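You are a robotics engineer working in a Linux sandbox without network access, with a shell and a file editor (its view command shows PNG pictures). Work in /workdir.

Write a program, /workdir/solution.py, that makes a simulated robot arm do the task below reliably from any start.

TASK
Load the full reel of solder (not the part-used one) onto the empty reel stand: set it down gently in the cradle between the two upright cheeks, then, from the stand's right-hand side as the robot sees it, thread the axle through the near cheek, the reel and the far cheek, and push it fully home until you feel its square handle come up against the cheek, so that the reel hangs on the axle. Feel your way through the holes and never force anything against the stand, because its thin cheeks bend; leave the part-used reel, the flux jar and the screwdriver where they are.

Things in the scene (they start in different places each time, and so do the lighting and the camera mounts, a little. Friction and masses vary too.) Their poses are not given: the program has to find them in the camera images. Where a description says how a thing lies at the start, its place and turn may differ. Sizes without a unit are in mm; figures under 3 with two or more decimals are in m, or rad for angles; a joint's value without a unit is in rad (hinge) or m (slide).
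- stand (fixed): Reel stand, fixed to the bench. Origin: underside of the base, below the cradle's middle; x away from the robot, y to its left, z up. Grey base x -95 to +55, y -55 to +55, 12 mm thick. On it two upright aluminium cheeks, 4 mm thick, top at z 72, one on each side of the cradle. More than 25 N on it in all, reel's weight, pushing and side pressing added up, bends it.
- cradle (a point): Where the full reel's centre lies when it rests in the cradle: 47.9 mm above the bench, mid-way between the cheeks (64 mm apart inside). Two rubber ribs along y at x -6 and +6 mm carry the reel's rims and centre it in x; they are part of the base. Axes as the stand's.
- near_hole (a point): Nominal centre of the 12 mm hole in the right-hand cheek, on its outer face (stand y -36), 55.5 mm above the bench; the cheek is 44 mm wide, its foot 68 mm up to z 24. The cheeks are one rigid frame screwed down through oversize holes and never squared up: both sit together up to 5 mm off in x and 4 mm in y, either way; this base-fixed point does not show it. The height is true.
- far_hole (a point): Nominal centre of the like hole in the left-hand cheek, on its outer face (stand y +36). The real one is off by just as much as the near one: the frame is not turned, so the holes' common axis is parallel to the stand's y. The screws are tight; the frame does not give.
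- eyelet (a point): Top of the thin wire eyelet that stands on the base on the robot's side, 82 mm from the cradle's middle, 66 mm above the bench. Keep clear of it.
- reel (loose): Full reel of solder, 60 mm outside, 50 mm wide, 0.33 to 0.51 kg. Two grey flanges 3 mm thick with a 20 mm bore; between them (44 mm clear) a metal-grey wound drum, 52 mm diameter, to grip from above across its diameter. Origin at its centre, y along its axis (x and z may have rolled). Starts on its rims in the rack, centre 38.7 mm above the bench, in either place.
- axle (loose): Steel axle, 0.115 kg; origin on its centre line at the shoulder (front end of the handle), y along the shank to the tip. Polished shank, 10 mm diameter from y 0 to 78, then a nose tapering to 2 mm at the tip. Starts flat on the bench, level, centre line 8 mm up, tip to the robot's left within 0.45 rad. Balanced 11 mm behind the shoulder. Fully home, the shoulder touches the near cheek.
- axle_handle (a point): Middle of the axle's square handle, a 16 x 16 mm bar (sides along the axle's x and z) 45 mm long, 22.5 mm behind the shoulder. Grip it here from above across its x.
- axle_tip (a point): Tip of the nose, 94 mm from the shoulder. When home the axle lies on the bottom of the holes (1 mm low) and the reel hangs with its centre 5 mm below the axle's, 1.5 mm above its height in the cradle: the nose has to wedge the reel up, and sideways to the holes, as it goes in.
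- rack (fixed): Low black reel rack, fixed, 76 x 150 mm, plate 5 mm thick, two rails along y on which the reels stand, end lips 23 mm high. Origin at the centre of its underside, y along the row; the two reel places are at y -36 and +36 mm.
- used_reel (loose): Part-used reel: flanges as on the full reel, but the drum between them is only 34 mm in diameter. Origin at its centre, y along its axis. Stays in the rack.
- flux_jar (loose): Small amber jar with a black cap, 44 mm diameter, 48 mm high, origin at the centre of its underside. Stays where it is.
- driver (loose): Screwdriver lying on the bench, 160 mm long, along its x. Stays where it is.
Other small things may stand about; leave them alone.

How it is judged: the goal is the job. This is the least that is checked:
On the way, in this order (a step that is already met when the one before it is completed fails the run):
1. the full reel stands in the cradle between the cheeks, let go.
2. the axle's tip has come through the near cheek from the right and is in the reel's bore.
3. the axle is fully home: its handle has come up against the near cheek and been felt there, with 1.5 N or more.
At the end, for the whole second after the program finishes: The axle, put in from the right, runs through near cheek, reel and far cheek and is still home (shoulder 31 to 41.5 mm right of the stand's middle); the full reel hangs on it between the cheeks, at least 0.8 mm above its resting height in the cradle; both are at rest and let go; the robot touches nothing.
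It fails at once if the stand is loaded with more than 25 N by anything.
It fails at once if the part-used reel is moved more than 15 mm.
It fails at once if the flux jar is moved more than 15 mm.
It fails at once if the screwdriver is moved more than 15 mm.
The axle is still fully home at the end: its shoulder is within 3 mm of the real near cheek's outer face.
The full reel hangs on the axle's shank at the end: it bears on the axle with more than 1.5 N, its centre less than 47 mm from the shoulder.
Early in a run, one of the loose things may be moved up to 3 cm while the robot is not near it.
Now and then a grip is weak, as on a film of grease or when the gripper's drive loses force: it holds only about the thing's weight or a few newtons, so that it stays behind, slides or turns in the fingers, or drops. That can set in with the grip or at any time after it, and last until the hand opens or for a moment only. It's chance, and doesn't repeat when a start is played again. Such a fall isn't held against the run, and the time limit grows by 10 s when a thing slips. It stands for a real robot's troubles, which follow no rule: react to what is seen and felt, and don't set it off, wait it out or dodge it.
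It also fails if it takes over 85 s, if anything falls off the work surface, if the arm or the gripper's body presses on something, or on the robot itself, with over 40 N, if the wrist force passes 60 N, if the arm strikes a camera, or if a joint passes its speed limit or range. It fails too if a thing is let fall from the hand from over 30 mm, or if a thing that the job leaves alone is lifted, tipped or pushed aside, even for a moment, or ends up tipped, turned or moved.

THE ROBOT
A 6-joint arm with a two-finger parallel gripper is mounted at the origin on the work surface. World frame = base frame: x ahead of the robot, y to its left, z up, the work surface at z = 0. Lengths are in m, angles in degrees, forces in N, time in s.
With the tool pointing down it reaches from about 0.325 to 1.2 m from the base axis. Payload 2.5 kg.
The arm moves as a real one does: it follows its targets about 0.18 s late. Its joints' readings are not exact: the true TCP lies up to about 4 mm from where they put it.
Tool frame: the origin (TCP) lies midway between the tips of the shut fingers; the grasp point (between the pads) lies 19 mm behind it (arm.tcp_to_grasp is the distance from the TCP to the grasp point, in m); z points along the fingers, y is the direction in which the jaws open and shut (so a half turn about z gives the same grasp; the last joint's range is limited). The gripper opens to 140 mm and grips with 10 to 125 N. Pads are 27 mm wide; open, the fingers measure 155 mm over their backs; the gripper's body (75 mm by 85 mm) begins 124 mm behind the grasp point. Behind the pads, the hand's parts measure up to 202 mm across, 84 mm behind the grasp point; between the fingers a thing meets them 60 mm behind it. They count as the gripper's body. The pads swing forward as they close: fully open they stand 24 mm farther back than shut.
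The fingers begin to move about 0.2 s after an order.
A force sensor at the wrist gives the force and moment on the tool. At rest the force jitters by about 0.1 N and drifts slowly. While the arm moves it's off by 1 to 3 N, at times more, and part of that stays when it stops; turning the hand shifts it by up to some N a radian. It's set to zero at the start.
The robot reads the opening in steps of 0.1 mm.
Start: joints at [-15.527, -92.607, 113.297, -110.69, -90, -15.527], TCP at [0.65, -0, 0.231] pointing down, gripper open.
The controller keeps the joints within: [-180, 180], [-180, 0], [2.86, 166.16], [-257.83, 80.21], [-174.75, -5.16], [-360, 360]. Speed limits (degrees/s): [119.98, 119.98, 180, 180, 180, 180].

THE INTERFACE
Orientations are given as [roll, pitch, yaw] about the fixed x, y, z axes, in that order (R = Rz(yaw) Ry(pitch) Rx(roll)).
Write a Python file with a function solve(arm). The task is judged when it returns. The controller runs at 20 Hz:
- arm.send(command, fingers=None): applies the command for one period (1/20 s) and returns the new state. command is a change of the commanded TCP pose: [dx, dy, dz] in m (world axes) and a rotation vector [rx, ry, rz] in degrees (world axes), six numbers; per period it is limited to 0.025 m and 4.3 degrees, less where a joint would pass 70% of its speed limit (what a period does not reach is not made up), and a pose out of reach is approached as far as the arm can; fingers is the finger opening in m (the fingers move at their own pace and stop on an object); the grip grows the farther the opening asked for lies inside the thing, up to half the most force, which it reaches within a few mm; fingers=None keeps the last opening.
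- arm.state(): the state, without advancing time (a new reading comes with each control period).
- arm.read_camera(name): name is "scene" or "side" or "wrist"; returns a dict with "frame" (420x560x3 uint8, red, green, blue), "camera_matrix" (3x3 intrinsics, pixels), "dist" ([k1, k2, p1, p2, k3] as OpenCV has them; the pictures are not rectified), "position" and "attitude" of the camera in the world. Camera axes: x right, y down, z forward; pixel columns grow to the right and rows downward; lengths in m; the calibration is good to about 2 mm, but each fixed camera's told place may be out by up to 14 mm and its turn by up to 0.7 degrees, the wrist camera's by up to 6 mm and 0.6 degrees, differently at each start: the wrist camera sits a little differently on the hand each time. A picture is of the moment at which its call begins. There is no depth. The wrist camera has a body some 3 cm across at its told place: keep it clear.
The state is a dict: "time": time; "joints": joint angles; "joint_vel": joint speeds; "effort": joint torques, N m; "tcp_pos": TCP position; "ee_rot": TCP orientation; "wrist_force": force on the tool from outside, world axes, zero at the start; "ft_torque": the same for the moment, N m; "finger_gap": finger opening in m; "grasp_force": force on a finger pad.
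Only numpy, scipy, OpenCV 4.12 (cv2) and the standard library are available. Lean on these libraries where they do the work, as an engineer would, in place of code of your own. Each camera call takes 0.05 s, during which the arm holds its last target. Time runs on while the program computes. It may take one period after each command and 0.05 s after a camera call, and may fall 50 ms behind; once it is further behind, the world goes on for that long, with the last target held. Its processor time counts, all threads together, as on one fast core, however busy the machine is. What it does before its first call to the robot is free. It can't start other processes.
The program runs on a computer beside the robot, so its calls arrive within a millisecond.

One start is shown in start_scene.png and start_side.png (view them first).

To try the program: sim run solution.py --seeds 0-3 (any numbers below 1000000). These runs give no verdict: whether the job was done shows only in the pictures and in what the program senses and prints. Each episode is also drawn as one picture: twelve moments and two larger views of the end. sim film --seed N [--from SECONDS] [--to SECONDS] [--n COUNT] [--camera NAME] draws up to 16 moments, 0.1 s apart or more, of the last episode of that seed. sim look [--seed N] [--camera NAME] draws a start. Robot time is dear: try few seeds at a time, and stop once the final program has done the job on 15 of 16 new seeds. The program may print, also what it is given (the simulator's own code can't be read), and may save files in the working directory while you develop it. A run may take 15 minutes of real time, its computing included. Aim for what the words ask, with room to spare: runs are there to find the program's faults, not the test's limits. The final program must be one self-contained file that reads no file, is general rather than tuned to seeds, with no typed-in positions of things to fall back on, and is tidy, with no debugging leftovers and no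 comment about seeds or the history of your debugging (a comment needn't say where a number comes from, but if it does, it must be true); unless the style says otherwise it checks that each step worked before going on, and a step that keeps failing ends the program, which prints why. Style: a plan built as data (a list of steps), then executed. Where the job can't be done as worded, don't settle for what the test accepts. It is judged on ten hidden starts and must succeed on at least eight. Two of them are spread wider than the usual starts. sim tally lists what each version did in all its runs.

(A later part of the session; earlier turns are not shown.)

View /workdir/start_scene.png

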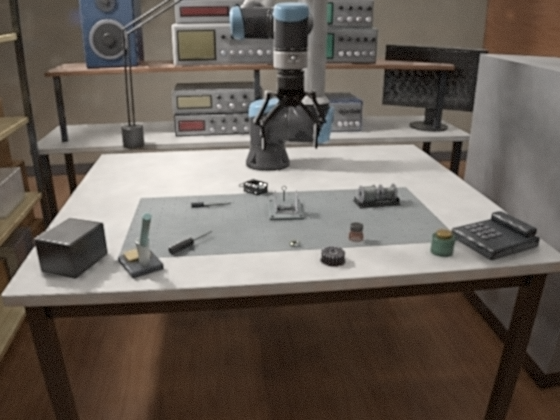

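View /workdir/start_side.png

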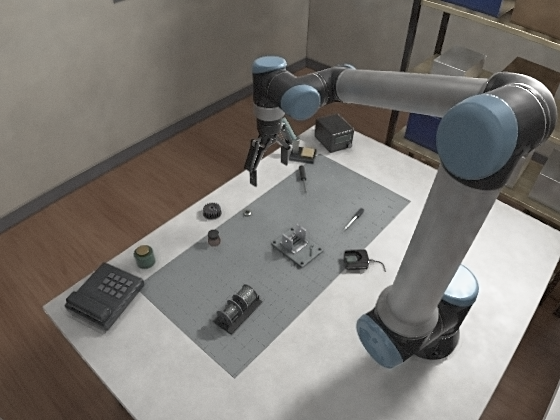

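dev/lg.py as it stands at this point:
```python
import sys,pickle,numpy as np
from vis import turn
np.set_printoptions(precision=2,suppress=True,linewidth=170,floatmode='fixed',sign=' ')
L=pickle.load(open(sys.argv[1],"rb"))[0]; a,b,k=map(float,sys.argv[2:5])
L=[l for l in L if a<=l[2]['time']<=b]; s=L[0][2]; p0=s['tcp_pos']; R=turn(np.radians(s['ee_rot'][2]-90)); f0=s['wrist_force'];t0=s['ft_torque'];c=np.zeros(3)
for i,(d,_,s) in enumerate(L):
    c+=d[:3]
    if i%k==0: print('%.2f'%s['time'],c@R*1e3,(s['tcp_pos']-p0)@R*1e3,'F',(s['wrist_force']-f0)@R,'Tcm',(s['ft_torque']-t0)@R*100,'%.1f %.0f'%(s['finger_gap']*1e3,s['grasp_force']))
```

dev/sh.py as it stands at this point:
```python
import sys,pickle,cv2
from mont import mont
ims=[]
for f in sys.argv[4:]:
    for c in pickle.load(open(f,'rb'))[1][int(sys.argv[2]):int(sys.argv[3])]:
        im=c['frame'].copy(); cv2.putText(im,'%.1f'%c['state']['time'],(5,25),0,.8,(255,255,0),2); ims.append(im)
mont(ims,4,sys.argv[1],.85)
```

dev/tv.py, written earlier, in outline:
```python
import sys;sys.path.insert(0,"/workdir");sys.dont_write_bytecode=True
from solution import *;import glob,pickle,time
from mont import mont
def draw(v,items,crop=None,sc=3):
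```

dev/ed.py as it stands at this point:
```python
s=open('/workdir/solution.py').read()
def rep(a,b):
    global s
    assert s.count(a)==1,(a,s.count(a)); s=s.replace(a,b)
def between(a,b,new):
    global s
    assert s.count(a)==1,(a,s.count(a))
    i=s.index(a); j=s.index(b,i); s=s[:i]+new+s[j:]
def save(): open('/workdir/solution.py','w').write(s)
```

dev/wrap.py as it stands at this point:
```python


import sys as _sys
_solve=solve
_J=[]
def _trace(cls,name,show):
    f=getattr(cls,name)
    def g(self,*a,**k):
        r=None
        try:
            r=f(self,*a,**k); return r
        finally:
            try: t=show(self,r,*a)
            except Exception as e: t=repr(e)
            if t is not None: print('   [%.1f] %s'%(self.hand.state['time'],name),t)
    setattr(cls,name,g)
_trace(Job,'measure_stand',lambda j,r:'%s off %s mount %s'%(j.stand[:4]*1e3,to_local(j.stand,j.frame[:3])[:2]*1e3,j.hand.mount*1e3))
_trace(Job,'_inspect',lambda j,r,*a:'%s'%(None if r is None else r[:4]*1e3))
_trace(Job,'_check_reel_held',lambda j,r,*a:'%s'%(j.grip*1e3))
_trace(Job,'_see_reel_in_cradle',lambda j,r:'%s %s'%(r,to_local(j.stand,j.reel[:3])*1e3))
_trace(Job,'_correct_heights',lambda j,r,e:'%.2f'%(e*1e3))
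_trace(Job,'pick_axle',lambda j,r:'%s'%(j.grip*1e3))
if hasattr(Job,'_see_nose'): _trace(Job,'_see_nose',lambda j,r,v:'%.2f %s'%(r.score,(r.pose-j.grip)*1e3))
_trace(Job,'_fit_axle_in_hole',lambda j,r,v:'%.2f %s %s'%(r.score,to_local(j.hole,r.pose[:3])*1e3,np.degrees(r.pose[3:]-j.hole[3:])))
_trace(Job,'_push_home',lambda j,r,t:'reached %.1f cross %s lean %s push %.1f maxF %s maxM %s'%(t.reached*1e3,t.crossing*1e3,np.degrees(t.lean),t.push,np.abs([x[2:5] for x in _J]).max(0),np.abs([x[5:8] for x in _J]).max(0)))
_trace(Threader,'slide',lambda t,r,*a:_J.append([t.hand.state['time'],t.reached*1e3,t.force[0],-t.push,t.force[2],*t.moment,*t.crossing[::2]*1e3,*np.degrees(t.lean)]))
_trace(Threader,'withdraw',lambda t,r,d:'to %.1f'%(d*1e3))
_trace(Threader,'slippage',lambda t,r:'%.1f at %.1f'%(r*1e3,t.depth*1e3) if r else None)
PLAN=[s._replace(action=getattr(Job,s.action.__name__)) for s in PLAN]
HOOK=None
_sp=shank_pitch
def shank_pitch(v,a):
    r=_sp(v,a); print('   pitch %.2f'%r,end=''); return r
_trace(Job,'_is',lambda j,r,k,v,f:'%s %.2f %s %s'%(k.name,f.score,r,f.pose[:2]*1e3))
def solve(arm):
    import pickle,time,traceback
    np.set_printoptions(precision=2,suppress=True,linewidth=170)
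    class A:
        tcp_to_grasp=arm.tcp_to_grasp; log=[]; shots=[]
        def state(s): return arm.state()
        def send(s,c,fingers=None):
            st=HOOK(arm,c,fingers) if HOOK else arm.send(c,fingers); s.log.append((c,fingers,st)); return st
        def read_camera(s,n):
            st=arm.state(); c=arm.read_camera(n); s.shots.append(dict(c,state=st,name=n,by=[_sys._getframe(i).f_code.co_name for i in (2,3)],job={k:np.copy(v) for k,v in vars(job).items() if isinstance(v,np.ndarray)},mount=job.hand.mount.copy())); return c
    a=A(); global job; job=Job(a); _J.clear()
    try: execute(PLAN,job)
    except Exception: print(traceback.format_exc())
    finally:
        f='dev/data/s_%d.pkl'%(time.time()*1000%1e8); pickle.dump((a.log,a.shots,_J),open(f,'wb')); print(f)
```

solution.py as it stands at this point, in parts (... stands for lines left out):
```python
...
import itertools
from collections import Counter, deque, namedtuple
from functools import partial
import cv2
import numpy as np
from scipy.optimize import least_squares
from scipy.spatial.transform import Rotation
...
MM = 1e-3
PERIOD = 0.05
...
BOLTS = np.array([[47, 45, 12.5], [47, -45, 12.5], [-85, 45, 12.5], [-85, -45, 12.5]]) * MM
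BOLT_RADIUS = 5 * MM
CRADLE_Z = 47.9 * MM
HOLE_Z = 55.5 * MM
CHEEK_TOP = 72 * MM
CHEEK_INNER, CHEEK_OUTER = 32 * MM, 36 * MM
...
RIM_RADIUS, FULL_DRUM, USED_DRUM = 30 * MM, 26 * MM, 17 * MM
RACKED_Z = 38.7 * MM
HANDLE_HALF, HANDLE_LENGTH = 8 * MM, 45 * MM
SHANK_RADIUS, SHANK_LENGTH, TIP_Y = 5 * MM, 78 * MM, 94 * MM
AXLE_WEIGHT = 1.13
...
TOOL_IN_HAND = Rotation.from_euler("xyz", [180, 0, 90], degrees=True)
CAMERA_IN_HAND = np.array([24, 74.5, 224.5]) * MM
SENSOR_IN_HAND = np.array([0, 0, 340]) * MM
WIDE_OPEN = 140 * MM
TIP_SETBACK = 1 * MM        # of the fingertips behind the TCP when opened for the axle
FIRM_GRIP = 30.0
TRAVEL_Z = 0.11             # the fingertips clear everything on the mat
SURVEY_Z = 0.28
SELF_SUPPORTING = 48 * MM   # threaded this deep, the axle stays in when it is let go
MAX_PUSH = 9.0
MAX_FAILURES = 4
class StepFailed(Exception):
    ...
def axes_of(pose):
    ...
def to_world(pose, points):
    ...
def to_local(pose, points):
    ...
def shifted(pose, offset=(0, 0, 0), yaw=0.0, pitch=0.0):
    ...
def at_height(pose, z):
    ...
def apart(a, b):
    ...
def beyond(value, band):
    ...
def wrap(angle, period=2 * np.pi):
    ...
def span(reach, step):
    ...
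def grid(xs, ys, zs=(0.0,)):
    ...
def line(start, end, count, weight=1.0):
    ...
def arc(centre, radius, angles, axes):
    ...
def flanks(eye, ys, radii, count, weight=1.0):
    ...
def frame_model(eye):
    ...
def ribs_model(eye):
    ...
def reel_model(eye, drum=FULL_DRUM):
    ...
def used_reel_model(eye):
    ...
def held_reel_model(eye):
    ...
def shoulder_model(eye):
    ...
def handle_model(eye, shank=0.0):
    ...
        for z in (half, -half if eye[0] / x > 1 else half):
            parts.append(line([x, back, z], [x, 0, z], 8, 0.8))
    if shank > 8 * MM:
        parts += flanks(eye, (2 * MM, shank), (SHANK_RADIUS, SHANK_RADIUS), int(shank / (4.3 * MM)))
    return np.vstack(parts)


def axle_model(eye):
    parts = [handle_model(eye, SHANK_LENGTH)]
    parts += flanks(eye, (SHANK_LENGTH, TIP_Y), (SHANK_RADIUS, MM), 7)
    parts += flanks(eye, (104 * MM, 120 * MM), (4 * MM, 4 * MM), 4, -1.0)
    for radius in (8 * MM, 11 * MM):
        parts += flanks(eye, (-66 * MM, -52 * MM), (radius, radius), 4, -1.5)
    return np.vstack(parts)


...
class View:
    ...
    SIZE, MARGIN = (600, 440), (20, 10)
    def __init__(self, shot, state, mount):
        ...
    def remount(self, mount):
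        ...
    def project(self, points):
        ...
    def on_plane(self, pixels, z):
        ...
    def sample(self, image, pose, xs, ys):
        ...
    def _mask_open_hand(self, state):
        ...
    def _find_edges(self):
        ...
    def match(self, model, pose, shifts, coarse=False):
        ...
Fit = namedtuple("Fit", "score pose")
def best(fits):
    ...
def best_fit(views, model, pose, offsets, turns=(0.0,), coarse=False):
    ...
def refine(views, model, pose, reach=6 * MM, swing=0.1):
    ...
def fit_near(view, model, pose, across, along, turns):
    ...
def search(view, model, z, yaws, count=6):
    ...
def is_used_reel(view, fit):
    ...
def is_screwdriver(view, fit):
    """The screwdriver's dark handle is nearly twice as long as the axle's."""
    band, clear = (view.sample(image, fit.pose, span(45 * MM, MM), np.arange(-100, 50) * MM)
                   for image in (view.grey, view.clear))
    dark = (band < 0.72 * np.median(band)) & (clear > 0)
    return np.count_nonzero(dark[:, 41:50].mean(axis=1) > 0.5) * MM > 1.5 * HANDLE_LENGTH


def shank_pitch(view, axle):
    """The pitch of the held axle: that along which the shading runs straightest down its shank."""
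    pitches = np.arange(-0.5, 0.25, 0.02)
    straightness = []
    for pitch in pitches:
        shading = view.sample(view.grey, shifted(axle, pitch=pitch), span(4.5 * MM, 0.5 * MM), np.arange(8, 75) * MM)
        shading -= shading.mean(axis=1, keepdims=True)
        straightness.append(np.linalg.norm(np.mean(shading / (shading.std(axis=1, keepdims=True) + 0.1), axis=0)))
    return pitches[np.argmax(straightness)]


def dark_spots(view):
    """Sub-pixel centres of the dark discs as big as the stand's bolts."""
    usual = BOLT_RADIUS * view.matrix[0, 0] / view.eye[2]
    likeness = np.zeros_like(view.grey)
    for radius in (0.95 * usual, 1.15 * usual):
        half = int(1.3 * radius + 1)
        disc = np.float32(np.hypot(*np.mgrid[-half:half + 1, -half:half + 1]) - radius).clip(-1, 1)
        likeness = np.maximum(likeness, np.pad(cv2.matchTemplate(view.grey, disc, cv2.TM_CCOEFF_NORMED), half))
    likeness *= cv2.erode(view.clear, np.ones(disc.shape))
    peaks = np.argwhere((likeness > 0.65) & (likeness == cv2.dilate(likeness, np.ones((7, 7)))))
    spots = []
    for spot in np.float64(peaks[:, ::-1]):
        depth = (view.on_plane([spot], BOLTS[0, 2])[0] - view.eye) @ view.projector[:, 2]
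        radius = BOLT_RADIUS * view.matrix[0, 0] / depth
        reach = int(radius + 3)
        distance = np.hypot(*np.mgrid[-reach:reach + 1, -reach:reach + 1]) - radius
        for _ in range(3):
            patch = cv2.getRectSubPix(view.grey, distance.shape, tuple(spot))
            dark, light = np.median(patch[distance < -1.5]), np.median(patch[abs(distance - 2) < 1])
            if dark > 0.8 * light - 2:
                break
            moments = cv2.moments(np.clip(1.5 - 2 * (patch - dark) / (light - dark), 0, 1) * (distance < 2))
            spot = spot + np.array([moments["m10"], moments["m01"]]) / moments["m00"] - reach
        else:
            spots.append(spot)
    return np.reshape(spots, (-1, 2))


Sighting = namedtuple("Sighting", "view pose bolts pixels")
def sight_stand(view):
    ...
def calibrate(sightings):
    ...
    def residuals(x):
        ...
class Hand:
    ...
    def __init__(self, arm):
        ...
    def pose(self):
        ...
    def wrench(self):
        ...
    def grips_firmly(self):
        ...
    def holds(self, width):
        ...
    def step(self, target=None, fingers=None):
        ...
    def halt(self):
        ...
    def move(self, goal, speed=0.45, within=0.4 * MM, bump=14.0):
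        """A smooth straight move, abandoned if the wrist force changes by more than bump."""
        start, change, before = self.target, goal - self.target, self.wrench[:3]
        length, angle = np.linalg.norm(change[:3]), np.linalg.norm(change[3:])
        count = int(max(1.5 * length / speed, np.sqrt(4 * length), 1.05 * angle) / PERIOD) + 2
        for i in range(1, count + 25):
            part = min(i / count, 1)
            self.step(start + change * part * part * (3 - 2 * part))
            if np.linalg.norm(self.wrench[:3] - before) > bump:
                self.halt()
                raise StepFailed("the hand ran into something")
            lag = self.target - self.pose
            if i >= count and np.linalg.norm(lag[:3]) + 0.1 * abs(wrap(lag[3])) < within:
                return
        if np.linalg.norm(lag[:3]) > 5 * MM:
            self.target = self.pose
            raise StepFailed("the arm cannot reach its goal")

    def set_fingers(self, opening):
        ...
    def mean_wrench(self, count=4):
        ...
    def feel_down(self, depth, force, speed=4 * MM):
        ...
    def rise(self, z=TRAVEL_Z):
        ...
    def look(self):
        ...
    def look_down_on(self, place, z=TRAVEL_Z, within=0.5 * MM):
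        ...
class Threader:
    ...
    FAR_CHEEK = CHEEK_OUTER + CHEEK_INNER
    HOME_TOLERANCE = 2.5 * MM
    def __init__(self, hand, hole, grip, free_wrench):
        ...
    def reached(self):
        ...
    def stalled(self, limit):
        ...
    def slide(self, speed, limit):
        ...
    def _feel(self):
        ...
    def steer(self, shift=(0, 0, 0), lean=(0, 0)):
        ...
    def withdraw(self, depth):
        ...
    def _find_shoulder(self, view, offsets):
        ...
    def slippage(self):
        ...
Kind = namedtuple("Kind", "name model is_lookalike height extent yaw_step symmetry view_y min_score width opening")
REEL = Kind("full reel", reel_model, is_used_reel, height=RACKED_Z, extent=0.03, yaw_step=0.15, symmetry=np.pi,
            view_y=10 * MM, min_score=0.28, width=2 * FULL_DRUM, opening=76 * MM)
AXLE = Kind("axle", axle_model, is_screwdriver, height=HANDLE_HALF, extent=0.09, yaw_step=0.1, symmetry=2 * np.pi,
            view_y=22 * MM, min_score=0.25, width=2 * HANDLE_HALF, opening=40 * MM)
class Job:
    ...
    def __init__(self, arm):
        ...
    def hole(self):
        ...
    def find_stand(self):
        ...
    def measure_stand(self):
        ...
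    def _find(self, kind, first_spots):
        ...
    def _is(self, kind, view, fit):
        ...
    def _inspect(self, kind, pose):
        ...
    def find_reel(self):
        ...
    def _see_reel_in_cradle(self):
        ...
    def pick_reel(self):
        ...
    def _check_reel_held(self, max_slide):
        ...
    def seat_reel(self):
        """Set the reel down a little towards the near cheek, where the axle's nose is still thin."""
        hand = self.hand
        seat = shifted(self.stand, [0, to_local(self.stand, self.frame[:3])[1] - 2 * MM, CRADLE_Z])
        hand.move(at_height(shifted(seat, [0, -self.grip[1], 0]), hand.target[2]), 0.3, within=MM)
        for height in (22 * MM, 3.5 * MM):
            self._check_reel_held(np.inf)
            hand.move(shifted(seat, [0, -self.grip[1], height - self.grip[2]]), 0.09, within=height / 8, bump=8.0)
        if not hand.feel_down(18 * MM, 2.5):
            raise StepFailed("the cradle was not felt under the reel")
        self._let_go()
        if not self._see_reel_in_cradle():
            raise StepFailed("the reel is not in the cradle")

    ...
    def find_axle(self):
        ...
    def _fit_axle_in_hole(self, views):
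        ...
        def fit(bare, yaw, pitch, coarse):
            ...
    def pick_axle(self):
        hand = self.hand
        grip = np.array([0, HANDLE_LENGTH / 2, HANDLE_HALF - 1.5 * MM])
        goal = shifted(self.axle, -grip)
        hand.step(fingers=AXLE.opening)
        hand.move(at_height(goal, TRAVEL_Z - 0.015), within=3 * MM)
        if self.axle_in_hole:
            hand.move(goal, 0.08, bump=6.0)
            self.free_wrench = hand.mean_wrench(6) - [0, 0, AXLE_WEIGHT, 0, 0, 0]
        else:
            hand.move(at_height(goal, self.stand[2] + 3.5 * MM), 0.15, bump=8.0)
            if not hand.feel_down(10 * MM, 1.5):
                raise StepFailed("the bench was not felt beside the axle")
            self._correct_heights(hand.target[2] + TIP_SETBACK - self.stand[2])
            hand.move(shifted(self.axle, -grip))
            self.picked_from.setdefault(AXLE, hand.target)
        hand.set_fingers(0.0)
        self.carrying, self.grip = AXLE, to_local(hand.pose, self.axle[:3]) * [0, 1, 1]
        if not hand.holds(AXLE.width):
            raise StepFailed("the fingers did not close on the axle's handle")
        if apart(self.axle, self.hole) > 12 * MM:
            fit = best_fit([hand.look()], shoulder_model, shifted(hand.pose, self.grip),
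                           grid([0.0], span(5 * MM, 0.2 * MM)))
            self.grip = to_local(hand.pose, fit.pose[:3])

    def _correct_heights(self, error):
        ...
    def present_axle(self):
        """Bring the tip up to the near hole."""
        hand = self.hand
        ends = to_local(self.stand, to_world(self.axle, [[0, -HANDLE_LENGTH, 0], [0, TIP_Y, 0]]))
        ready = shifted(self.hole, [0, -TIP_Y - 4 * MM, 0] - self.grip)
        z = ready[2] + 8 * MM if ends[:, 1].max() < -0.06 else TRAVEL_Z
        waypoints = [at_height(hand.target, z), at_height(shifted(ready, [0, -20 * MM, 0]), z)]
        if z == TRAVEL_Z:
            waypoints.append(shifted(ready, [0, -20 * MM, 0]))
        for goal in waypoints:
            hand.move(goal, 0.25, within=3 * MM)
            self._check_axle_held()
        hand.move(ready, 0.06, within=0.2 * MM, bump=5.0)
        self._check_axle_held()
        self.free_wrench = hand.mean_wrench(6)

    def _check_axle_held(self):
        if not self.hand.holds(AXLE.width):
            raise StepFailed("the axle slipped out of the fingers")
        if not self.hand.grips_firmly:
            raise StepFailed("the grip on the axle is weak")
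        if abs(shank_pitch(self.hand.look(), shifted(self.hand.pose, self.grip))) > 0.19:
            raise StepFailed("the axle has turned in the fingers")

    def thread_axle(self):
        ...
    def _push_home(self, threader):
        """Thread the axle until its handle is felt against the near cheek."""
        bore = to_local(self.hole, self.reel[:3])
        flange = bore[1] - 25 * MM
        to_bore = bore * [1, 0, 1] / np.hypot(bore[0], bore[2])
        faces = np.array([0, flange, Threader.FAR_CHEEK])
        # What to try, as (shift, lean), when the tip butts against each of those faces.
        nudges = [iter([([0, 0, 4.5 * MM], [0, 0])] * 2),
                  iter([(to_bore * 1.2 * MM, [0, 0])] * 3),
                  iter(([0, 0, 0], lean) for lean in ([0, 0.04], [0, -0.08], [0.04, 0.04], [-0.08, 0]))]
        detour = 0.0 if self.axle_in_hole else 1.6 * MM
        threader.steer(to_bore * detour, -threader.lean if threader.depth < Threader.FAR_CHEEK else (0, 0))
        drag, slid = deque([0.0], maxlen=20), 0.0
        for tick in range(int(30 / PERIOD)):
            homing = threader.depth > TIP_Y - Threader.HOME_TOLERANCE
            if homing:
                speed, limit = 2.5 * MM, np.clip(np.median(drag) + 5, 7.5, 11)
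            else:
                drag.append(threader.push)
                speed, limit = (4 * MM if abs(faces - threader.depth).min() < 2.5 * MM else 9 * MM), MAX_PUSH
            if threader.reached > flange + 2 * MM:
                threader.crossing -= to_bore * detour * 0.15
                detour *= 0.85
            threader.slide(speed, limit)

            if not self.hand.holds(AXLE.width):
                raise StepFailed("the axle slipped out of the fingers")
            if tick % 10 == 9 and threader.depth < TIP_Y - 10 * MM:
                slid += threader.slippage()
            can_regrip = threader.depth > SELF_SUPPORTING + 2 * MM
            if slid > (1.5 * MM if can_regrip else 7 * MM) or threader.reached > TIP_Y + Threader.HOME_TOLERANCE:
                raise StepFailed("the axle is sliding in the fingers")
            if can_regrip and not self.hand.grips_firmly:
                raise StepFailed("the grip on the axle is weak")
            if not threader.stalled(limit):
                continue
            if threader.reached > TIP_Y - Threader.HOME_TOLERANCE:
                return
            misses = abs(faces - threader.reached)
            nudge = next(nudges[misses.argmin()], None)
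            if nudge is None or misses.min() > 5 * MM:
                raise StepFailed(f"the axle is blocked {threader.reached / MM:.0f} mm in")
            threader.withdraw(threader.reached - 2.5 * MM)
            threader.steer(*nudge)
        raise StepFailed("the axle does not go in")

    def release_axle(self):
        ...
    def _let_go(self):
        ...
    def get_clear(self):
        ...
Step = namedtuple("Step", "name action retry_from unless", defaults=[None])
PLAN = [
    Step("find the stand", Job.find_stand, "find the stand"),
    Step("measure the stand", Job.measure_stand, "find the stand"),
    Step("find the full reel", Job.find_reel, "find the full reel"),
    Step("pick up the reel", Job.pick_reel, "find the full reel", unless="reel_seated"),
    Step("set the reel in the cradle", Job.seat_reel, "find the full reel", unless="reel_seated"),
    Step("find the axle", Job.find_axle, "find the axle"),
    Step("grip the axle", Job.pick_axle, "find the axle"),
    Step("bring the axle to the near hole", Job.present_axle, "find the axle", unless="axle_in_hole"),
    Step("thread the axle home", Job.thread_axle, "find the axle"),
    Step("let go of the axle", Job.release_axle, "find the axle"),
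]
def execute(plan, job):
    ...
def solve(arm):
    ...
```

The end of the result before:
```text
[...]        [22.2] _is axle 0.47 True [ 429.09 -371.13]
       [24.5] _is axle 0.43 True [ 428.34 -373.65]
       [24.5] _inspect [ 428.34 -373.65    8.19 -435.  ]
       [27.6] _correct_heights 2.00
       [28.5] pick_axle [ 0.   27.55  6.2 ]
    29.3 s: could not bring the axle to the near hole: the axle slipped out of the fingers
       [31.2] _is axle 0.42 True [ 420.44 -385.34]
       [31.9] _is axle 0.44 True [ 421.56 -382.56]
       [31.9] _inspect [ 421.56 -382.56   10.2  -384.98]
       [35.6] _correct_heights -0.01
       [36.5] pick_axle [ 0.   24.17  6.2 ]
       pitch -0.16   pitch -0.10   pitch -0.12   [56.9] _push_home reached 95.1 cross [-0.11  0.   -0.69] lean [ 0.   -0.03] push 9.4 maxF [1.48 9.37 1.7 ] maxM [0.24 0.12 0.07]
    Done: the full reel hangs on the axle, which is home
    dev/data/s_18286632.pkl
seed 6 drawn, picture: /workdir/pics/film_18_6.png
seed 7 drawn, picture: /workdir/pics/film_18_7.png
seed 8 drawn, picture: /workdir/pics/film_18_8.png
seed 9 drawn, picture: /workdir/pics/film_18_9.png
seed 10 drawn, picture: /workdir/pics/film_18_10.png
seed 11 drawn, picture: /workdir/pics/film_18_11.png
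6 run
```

```bash
cd /workdir/dev; python3 lg.py data/s_18286632.pkl 27.9 29.3 1; python3 sh.py m0.png 12 20 data/s_18286632.pkl; cat > t3.py <<'E'
from tv import *
np.set_printoptions(precision=2)
def tipm(eye):
    p=flanks(eye,(40*MM,SHANK_LENGTH),(5*MM,5*MM),14)+flanks(eye,(SHANK_LENGTH,TIP_Y),(5*MM,MM),10)+flanks(eye,(96*MM,108*MM),(3*MM,3*MM),4,-1.)
    return np.vstack(p)
for f in sorted(glob.glob(sys.argv[1])):
    for c in [c for c in pickle.load(open(f,'rb'))[1] if c['by'][0]=='_check_axle_held'][:3]:
        v=View(c,c['state'],c['mount']); h=hpose(c['state']); g=c['job']['grip']
        P=np.arange(-.6,.21,.05)
        sc=np.array([best_fit([v],tipm,shifted(shifted(h,[0,0,g[2]],pitch=p),[0,g[1],0]),grid(span(MM,.25*MM),[0.])).score for p in P])
        print(f[-10:],'%5.2f'%P[sc.argmax()],sc)
E
python3 t3.py 'data/s_18*'
```

View /workdir/dev/m0.png

```text
27.90 [ 0.00  0.00  0.00] [ 0.00  0.00  0.00] F [ 0.00  0.00  0.00] Tcm [ 0.00  0.00  0.00] 40.0 0
27.95 [ 0.00  0.00  0.00] [ 0.02 -0.01  0.47] F [-0.28  0.09 -0.21] Tcm [-0.10  1.13  0.18] 40.0 0
28.00 [ 0.00  0.00  0.00] [ 0.04 -0.02  0.81] F [-0.24  0.22 -0.29] Tcm [ 0.96  1.33 -0.30] 40.0 0
28.05 [ 0.00  0.00  0.00] [ 0.06 -0.04  1.03] F [-0.35  0.01 -0.20] Tcm [-1.42  0.56  0.25] 40.0 0
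28.10 [ 0.00  0.00  0.00] [ 0.04 -0.02  1.16] F [-0.24  0.11  0.31] Tcm [ 1.65  1.48  0.99] 40.0 0
28.15 [ 0.00  0.00  0.00] [ 0.02 -0.01  1.23] F [-0.51 -0.05 -0.29] Tcm [-0.01  1.52 -0.33] 40.0 0
28.20 [ 0.00  0.00  0.00] [ 0.02 -0.01  1.28] F [-0.35  0.04 -0.16] Tcm [-0.38  1.56 -0.04] 40.0 0
28.25 [ 0.00  0.00  0.00] [ 0.01 -0.01  1.32] F [-0.01  0.26 -0.21] Tcm [ 0.36  1.80 -0.00] 40.0 0
28.30 [ 0.00  0.00  0.00] [ 0.02  0.00  1.32] F [-0.27 -0.08  0.16] Tcm [ 0.04  1.23  0.09] 30.1 0
28.35 [ 0.00  0.00  0.00] [ 0.01 -0.01  1.33] F [-0.19  0.03 -0.06] Tcm [-0.27 -0.33  0.00] 17.6 0
28.40 [ 0.00  0.00  0.00] [ 0.40 -0.26  1.68] F [-0.09  0.34  4.02] Tcm [ 12.20 -16.80  -0.10] 12.4 63
28.45 [ 0.00  0.00  0.00] [ 0.38 -0.25  1.67] F [ 0.30  0.01  3.83] Tcm [ -1.71 -18.57   0.07] 12.4 63
28.50 [ 0.00  0.00  0.00] [ 0.37 -0.25  1.66] F [ 0.34 -0.05  3.80] Tcm [ -1.80 -18.82   0.28] 12.4 63
28.60 [ 0.00  0.00  1.30] [ 0.37 -0.24  1.66] F [ 0.48 -0.31  2.83] Tcm [ -6.35 -25.91  -0.12] 12.4 63
28.65 [ 0.00  0.00  4.86] [ 0.19 -0.13  1.76] F [-0.33  0.08 -1.77] Tcm [-3.68 -1.79  0.07] 12.4 63
28.70 [  0.00   0.00  10.19] [-0.09  0.05  2.38] F [-0.26  0.38 -2.42] Tcm [-1.37  0.80  0.52] 12.4 63
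28.75 [  0.00   0.00  16.77] [-0.23  0.15  4.19] F [-0.17 -0.08 -2.48] Tcm [-1.43  2.19 -0.41] 12.4 63
28.80 [  0.00   0.00  24.10] [-0.27  0.18  7.35] F [-0.05 -0.12 -2.22] Tcm [-1.50  1.04  0.21] 12.4 63
28.85 [  0.00   0.00  31.69] [-0.25  0.16 11.80] F [-0.01 -0.42 -2.38] Tcm [-1.14  0.82  0.04] 12.4 63
28.90 [  0.00   0.00  39.03] [-0.18  0.11 17.33] F [ 0.61 -0.21 -1.55] Tcm [-1.93  1.46  0.32] 12.4 63
28.95 [  0.00   0.00  45.61] [-0.10  0.05 23.58] F [ 0.81  0.47 -2.11] Tcm [-2.32 -0.20  0.45] 12.4 63
29.00 [  0.00   0.00  50.93] [ 0.01 -0.01 30.19] F [-0.07  0.45 -1.03] Tcm [-2.34  1.73  0.19] 13.5 48
29.05 [  0.00   0.00  54.50] [ 0.11 -0.09 36.70] F [-0.37  0.41 -0.92] Tcm [-0.93  0.21 -0.55] 15.0 18
29.10 [  0.00   0.00  55.80] [ 0.20 -0.13 42.67] F [-0.31  0.48 -1.06] Tcm [ 2.34  0.69  0.42] 15.1 15
29.15 [  0.00   0.00  55.80] [ 0.27 -0.17 47.59] F [-0.52  0.37 -0.30] Tcm [-4.59  0.43  1.71] 15.1 12
29.20 [  0.00   0.00  55.80] [ 0.31 -0.21 51.19] F [-0.13  0.30  0.53] Tcm [ 0.23  0.13  0.59] 7.0 0
29.25 [  0.00   0.00  55.80] [ 0.30 -0.19 53.56] F [ 0.17  0.10  0.35] Tcm [ 0.19  1.47 -0.32] 0.2 0
29.30 [  0.00   0.00  55.80] [ 0.24 -0.16 55.03] F [-0.09  0.56 -0.22] Tcm [ 0.20  0.33 -0.20] 0.0 0
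126790.pkl -0.05 [0.19 0.22 0.28 0.32 0.33 0.41 0.46 0.43 0.47 0.53 0.63 0.67 0.64 0.57 0.47 0.36 0.27]
126790.pkl -0.05 [0.21 0.23 0.27 0.27 0.27 0.36 0.35 0.41 0.52 0.58 0.62 0.67 0.65 0.58 0.47 0.32 0.22]
126790.pkl -0.05 [0.19 0.21 0.26 0.26 0.26 0.34 0.33 0.37 0.44 0.46 0.51 0.52 0.48 0.48 0.41 0.27 0.2 ]
199099.pkl  0.00 [0.13 0.16 0.19 0.21 0.2  0.18 0.17 0.16 0.21 0.35 0.37 0.42 0.46 0.45 0.35 0.17 0.2 ]
199099.pkl  0.00 [0.18 0.19 0.19 0.2  0.22 0.21 0.21 0.23 0.22 0.23 0.25 0.27 0.28 0.28 0.18 0.19 0.23]
199099.pkl  0.00 [0.21 0.19 0.19 0.2  0.21 0.23 0.23 0.27 0.26 0.26 0.36 0.4  0.44 0.39 0.33 0.21 0.27]
203187.pkl  0.00 [0.23 0.27 0.3  0.27 0.25 0.25 0.3  0.31 0.32 0.38 0.46 0.47 0.47 0.43 0.33 0.27 0.26]
203187.pkl  0.00 [0.16 0.2  0.25 0.25 0.25 0.29 0.36 0.37 0.34 0.38 0.4  0.43 0.49 0.43 0.36 0.26 0.21]
203187.pkl -0.05 [0.15 0.16 0.19 0.2  0.2  0.23 0.32 0.31 0.28 0.34 0.36 0.44 0.43 0.43 0.35 0.24 0.14]
205063.pkl -0.05 [0.1  0.09 0.12 0.13 0.15 0.2  0.26 0.32 0.39 0.44 0.44 0.5  0.49 0.43 0.35 0.26 0.2 ]
205063.pkl  0.00 [0.12 0.16 0.16 0.19 0.21 0.26 0.31 0.32 0.36 0.45 0.44 0.48 0.49 0.43 0.34 0.23 0.17]
205063.pkl -0.05 [0.18 0.15 0.19 0.21 0.22 0.24 0.27 0.3  0.35 0.36 0.37 0.41 0.4  0.39 0.31 0.17 0.17]
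222848.pkl -0.20 [0.18 0.22 0.21 0.24 0.21 0.24 0.31 0.35 0.39 0.39 0.35 0.34 0.33 0.32 0.3  0.28 0.25]
222848.pkl -0.05 [0.1  0.13 0.13 0.15 0.18 0.24 0.27 0.26 0.3  0.32 0.35 0.35 0.33 0.31 0.27 0.22 0.2 ]
222848.pkl -0.20 [0.17 0.21 0.22 0.23 0.2  0.25 0.31 0.35 0.39 0.38 0.35 0.34 0.32 0.32 0.29 0.26 0.24]
252480.pkl  0.00 [0.07 0.05 0.09 0.07 0.08 0.07 0.08 0.14 0.21 0.27 0.26 0.3  0.31 0.29 0.28 0.22 0.18]
252480.pkl -0.05 [0.1  0.1  0.12 0.13 0.13 0.15 0.18 0.26 0.29 0.35 0.39 0.41 0.37 0.35 0.28 0.2  0.15]
252480.pkl -0.05 [0.1  0.1  0.08 0.05 0.04 0.04 0.1  0.19 0.23 0.3  0.33 0.37 0.33 0.27 0.24 0.22 0.15]
286632.pkl  0.00 [0.1  0.09 0.07 0.06 0.1  0.08 0.1  0.17 0.2  0.2  0.19 0.21 0.21 0.2  0.19 0.18 0.17]
286632.pkl -0.05 [0.15 0.13 0.13 0.15 0.17 0.15 0.16 0.18 0.22 0.29 0.35 0.36 0.32 0.27 0.24 0.2  0.21]
286632.pkl -0.05 [0.11 0.08 0.06 0.05 0.07 0.12 0.17 0.22 0.32 0.38 0.52 0.56 0.53 0.44 0.42 0.32 0.26]
```

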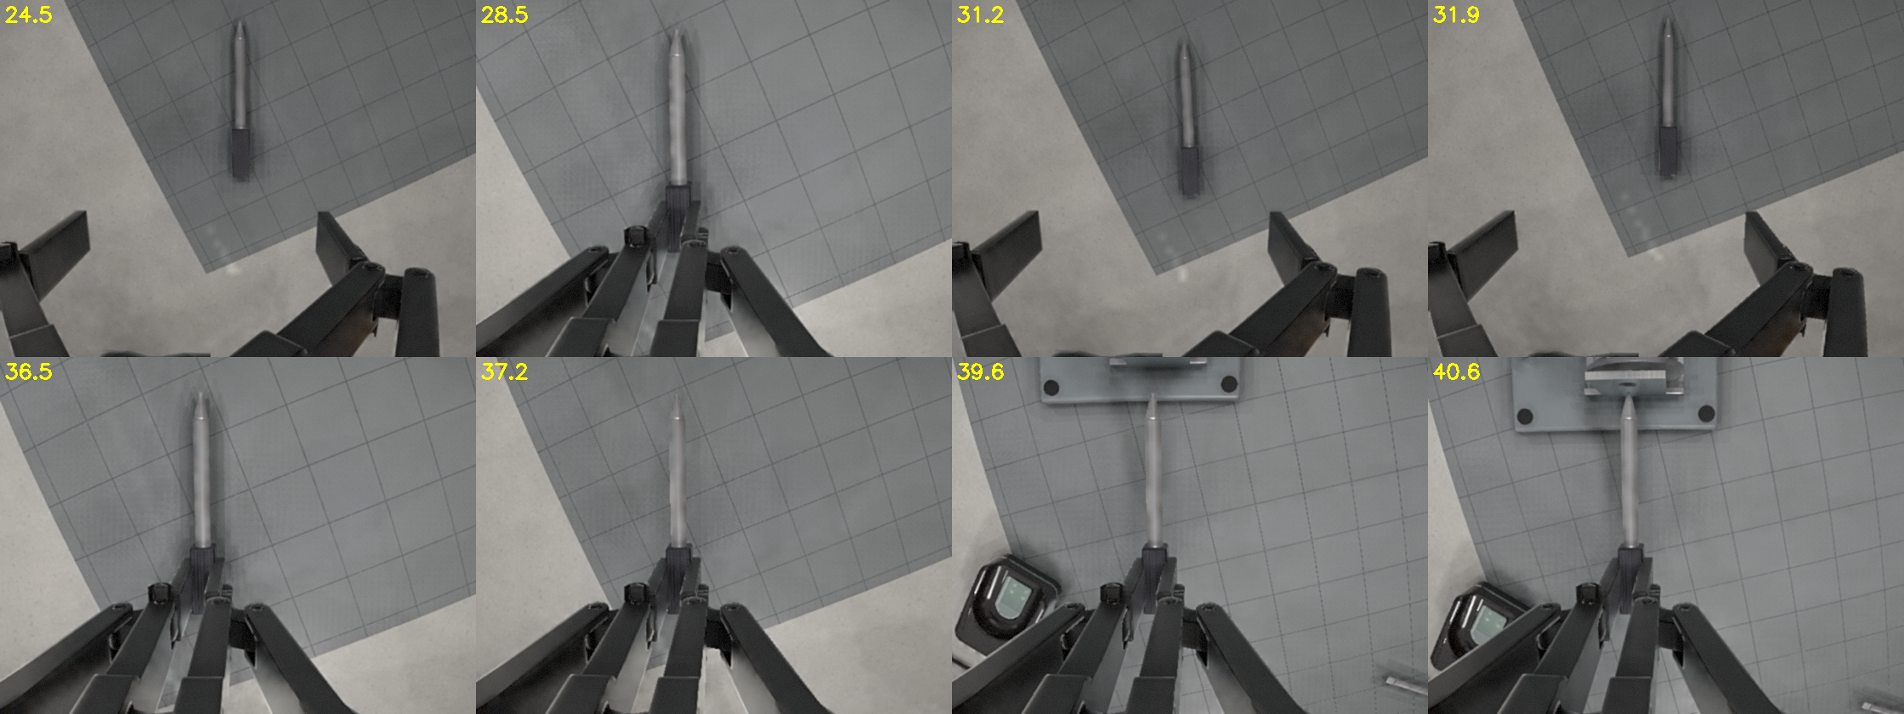

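```bash
cd /workdir/dev; python3 - <<'E'
from ed import *
between("def shank_pitch","def dark_spots","")
rep("def axle_model",'''def nose_model(eye):
    """The front half of the shank and the nose."""
    parts = flanks(eye, (40 * MM, SHANK_LENGTH), (SHANK_RADIUS, SHANK_RADIUS), 14)
    parts += flanks(eye, (SHANK_LENGTH, TIP_Y), (SHANK_RADIUS, MM), 10)
    parts += flanks(eye, (96 * MM, 108 * MM), (3 * MM, 3 * MM), 4, -1.0)
    return np.vstack(parts)


def axle_model''')
between("        if abs(shank_pitch(","            raise StepFailed(\"the axle has turned",'''        view, pivot = self.hand.look(), shifted(self.hand.pose, self.grip * [0, 0, 1])
        pitches = np.arange(-0.7, 0.06, 0.05)
        scores = np.array([best_fit([view], nose_model, shifted(shifted(pivot, pitch=pitch), self.grip * [0, 1, 0]),
                                    grid(span(MM, 0.25 * MM), [0.0])).score for pitch in pitches])
        if scores.max() > scores[pitches > -0.12].max() + 0.1:
''')
rep("if np.linalg.norm(self.wrench[:3] - before) > bump:","force = self.wrench[:3]\n            if min(np.linalg.norm(force - before), np.linalg.norm(force)) > bump:")
rep("changes by more than bump","builds up by more than bump")
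rep("self.stand[2] + 3.5 * MM","self.stand[2] + 4 * MM")
rep("        hand.move(at_height(shifted(seat, [0, -self.grip[1], 0]), hand.target[2])","        seat = shifted(seat, [0, -beyond(self.grip[1], MM), 0])\n        hand.move(at_height(seat, hand.target[2])")
rep("[0, -self.grip[1], height","[0, 0, height")
rep('''                speed, limit = (4 * MM if abs(faces - threader.depth).min() < 2.5 * MM else 9 * MM), MAX_PUSH
''','''                may_butt = threader.depth < flange + 2.5 * MM or abs(threader.depth - faces[2]) < 2.5 * MM
                speed, limit = (4.5 * MM if may_butt else 10 * MM), MAX_PUSH
''')
save()
s=open('wrap.py').read(); a=s.index('_sp=shank');b=s.index("_trace(Job,'_is'"); open('wrap.py','w').write(s[:a]+s[b:])
E
cat > inj.py <<'E'

FAULTS=[]
def fault(when,opening,dur=99,spoof=False): FAULTS.append(dict(when=when,opening=opening,dur=dur,spoof=spoof,t=None,over=False))
_last=[.14]
def HOOK(arm,c,f):
    if f is not None: _last[0]=f
    t=job.hand.state['time']
    for x in FAULTS:
        if x['over']: continue
        if x['t'] is None and x['when'](): x['t']=t; print('>>> fault at %.1f'%t)
        if x['t'] is not None:
            if t-x['t']>=x['dur']-.01 or _last[0]>x['opening']: x['over']=True; continue
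            st=arm.send(c,x['opening'])
            if x['spoof']: st=dict(st,grasp_force=63.)
            return st
    return arm.send(c,_last[0])
reel_at=lambda d:(lambda: job.carrying is REEL and apart(job.hand.pose,job.stand)<d)
axle_at=lambda d:(lambda: job.carrying is AXLE and apart(job.hand.pose,job.hole)<d)
depth=lambda d:(lambda: bool(_J) and _J[-1][1]>d)
E
cat > go.sh <<'E'
#!/bin/bash
# name seed faults
cd /workdir; (cat solution.py dev/wrap.py dev/inj.py; echo "$3") > dev/t_$1.py; sim run dev/t_$1.py --seeds $2 > dev/o_$1.txt 2>&1; grep -v -e _check_reel -e measure_stand -e '^1 run' dev/o_$1.txt
E
chmod +x go.sh; ./go.sh a 9 "fault(reel_at(.16),.056,.4); fault(depth(55),.01593,spoof=True)"; ./go.sh b 12 "fault(reel_at(.008),.056,.4); fault(depth(22),.01593,spoof=True)"; ./go.sh c 13 "fault(axle_at(.2),.01595,.25)"
```

```text
seed 9: stopped at 29.79 s: the force at the wrist passed 60 N (29.79 s, 1.52 s of it while the program computed)
  peaks (forces smoothed over 0.04 s; joint_speed as a share of its limit): {'wrist_N': 66.84, 'joint_speed': 0.5}
  printed:
       [8.9] _is full reel 0.60 True [458.64 184.35]
       [10.5] _is full reel 0.63 True [457.05 184.79]
       [10.5] _inspect [457.05 184.79  40.31 -35.  ]
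    >>> fault at 15.5
    16.4 s: could not set the reel in the cradle: the reel slipped out of the fingers
       [18.1] _see_reel_in_cradle False [  0.02 304.18  38.7 ]
       [18.5] _is full reel 0.27 False [ 504.69 -101.24]
       [18.5] _inspect None
       [19.7] _is full reel 0.32 False [528.15 -98.52]
       [19.7] _is full reel 0.23 False [435.8  -93.64]
       [19.7] _is full reel 0.22 False [ 468.36 -105.2 ]
       [19.7] _is full reel 0.21 False [ 685.65 -216.46]
       [19.7] _is full reel 0.18 False [ 505.94 -235.4 ]
       [21.7] _is full reel 0.45 False [470.02 258.79]
       [21.7] _is full reel 0.38 True [449.48 203.02]
       [24.4] _is full reel 0.31 True [467.99 203.07]
       [27.9] _is full reel 0.29 True [473.75 203.72]
       [28.3] _is full reel 0.29 True [474.97 203.35]
       [28.3] _inspect [  474.97   203.35    40.31 -1531.59]
    dev/data/s_18602385.pkl
seed 9 drawn, picture: /workdir/pics/film_19_9.png
seed 12: ran (53.87 s, 1.32 s of it while the program computed)
  peaks (forces smoothed over 0.04 s; joint_speed as a share of its limit): {'wrist_N': 10.52, 'joint_speed': 0.49}
  printed:
       [7.2] _is full reel 0.58 True [615.84 218.04]
       [8.9] _is full reel 0.60 True [615.75 218.43]
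       [8.9] _inspect [615.75 218.43  40.74 225.  ]
    >>> fault at 14.3
    14.6 s: could not set the reel in the cradle: the reel slipped out of the fingers
       [16.2] _see_reel_in_cradle True [-1.  -5.  47.9]
       [17.8] _is axle 0.50 True [ 412.03 -344.  ]
       [19.9] _is axle 0.44 True [ 411.15 -341.43]
       [19.9] _inspect [ 411.15 -341.43   10.04    5.  ]
       [23.7] _correct_heights 0.10
       [24.5] pick_axle [-0.   23.29  6.19]
    >>> fault at 33.8
       [37.0] _push_home reached 50.8 cross [ 0.  0. -0.] lean [0. 0.] push 1.1 maxF [0.71 1.57 0.87] maxM [0.16 0.13 0.05]
    38.2 s: could not thread the axle home: the grip on the axle is weak
       [40.2] _fit_axle_in_hole 0.48 [ -0.51 -42.51  -1.89] [-0.69  1.6 ]
       [43.3] pick_axle [-0.   22.74  6.44]
       [50.4] _push_home reached 94.7 cross [-0.12  0.   -0.19] lean [0.06 0.06] push 9.6 maxF [1.57 9.55 3.18] maxM [0.26 0.14 0.08]
    Done: the full reel hangs on the axle, which is home
    dev/data/s_18651846.pkl
seed 12 drawn, picture: /workdir/pics/film_20_12.png
seed 13: stopped at 85.00 s: out of time (85.0 s, 12.31 s of it while the program computed)
  peaks (forces smoothed over 0.04 s; joint_speed as a share of its limit): {'wrist_N': 47.11, 'joint_speed': 0.55}
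  printed:
       [7.2] _is full reel 0.59 True [513.42 189.55]
       [8.8] _is full reel 0.61 True [512.91 189.19]
       [8.8] _inspect [512.91 189.19  40.66 280.  ]
       [19.7] _see_reel_in_cradle True [-0.5  1.5 47.9]
       [21.1] _is axle 0.43 True [ 439.46 -467.5 ]
       [23.4] _is axle 0.42 False [ 438.74 -467.86]
       [23.4] _inspect None
       [23.4] _is axle 0.43 False [ 761.01 -250.91]
       [23.4] _is axle 0.28 False [ 813.81 -390.3 ]
       [24.7] _is axle 0.45 True [ 439.96 -469.5 ]
       [26.8] _is axle 0.46 False [ 441.22 -465.63]
       [26.8] _inspect None
       [26.8] _is axle 0.31 True [ 816.93 -498.15]
       [28.5] _is axle 0.29 True [ 813.96 -487.22]
       [29.1] _is axle 0.29 False [ 814.33 -487.47]
       [29.1] _inspect None
       [32.5] _is axle 0.31 True [539.27 122.74]
       [34.8] _is axle 0.56 True [517.19 140.61]
       [35.6] _is axle 0.52 True [519.16 134.71]
       [36.1] _is axle 0.51 True [519.31 135.59]
       [36.1] _inspect [519.31 135.59   9.96 310.  ]
       [37.6] pick_axle [ 0.    1.25 20.25]
    37.6 s: could not grip the axle: the hand ran into something
       [40.1] _is axle 0.44 False [ 761.54 -250.89]
       [40.1] _is axle 0.44 True [ 439.51 -467.67]
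       [42.4] _is axle 0.44 False [ 441.23 -465.93]
       [42.4] _inspect None
       [42.4] _is axle 0.28 False [ 812.76 -387.69]
       [43.7] _is axle 0.45 True [ 440.13 -470.1 ]
       [45.8] _is axle 0.46 False [ 441.18 -465.91]
       [45.8] _inspect None
       [45.8] _is axle 0.31 True [ 813.53 -492.13]
       [47.5] _is axle 0.28 True [ 813.92 -487.54]
       [47.5] _inspect [ 813.92 -487.54    9.96  490.  ]
       [50.9] _correct_heights 1.57
       [51.8] pick_axle [-0.  22.5  6.5]
    51.8 s: could not grip the axle: the fingers did not close on the axle's handle
       [53.9] _is axle 0.30 False [ 813.91 -487.09]
       [53.9] _inspect None
       [55.2] _is axle 0.34 True [ 754.12 -677.55]
       [60.8] _is axle 0.28 True [ 741.88 -630.25]
       [61.6] _is axle 0.36 False [ 741.01 -633.6 ]
       [61.6] _inspect None
       [61.6] _is axle 0.33 True [ 860.7  -591.58]
       [65.2] _is axle 0.32 False [ 867.62 -559.23]
       [65.2] _inspect None
       [65.2] _is axle 0.33 True [ 867.83 -685.3 ]
       [67.2] _is axle 0.26 False [ 851.06 -643.71]
       [67.2] _inspect None
       [69.3] _is axle 0.46 False [ 761.52 -250.97]
       [69.3] _is axle 0.44 True [ 440.11 -468.26]
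       [73.6] _is axle 0.43 False [ 441.28 -465.69]
       [73.6] _inspect None
       [74.9] _is axle 0.44 True [ 439.96 -469.5 ]
       [78.9] _is axle 0.46 False [ 441.22 -465.62]
       [78.9] _inspect None
       [78.9] _is axle 0.33 True [ 835.21 -402.93]
       [81.0] _is axle 0.31 True [ 849.09 -439.21]
       [81.8] _is axle 0.24 False [ 849.14 -456.54]
       [81.8] _inspect None
       [81.8] _is axle 0.32 True [ 815.49 -493.57]
       [83.9] _is axle 0.30 True [ 814.24 -487.22]
       [83.9] _inspect [ 814.24 -487.22   11.53  505.  ]
       [85.0] pick_axle [-0.  22.5  6.5]
    dev/data/s_18730017.pkl
seed 13 drawn, picture: /workdir/pics/film_21_13.png
```

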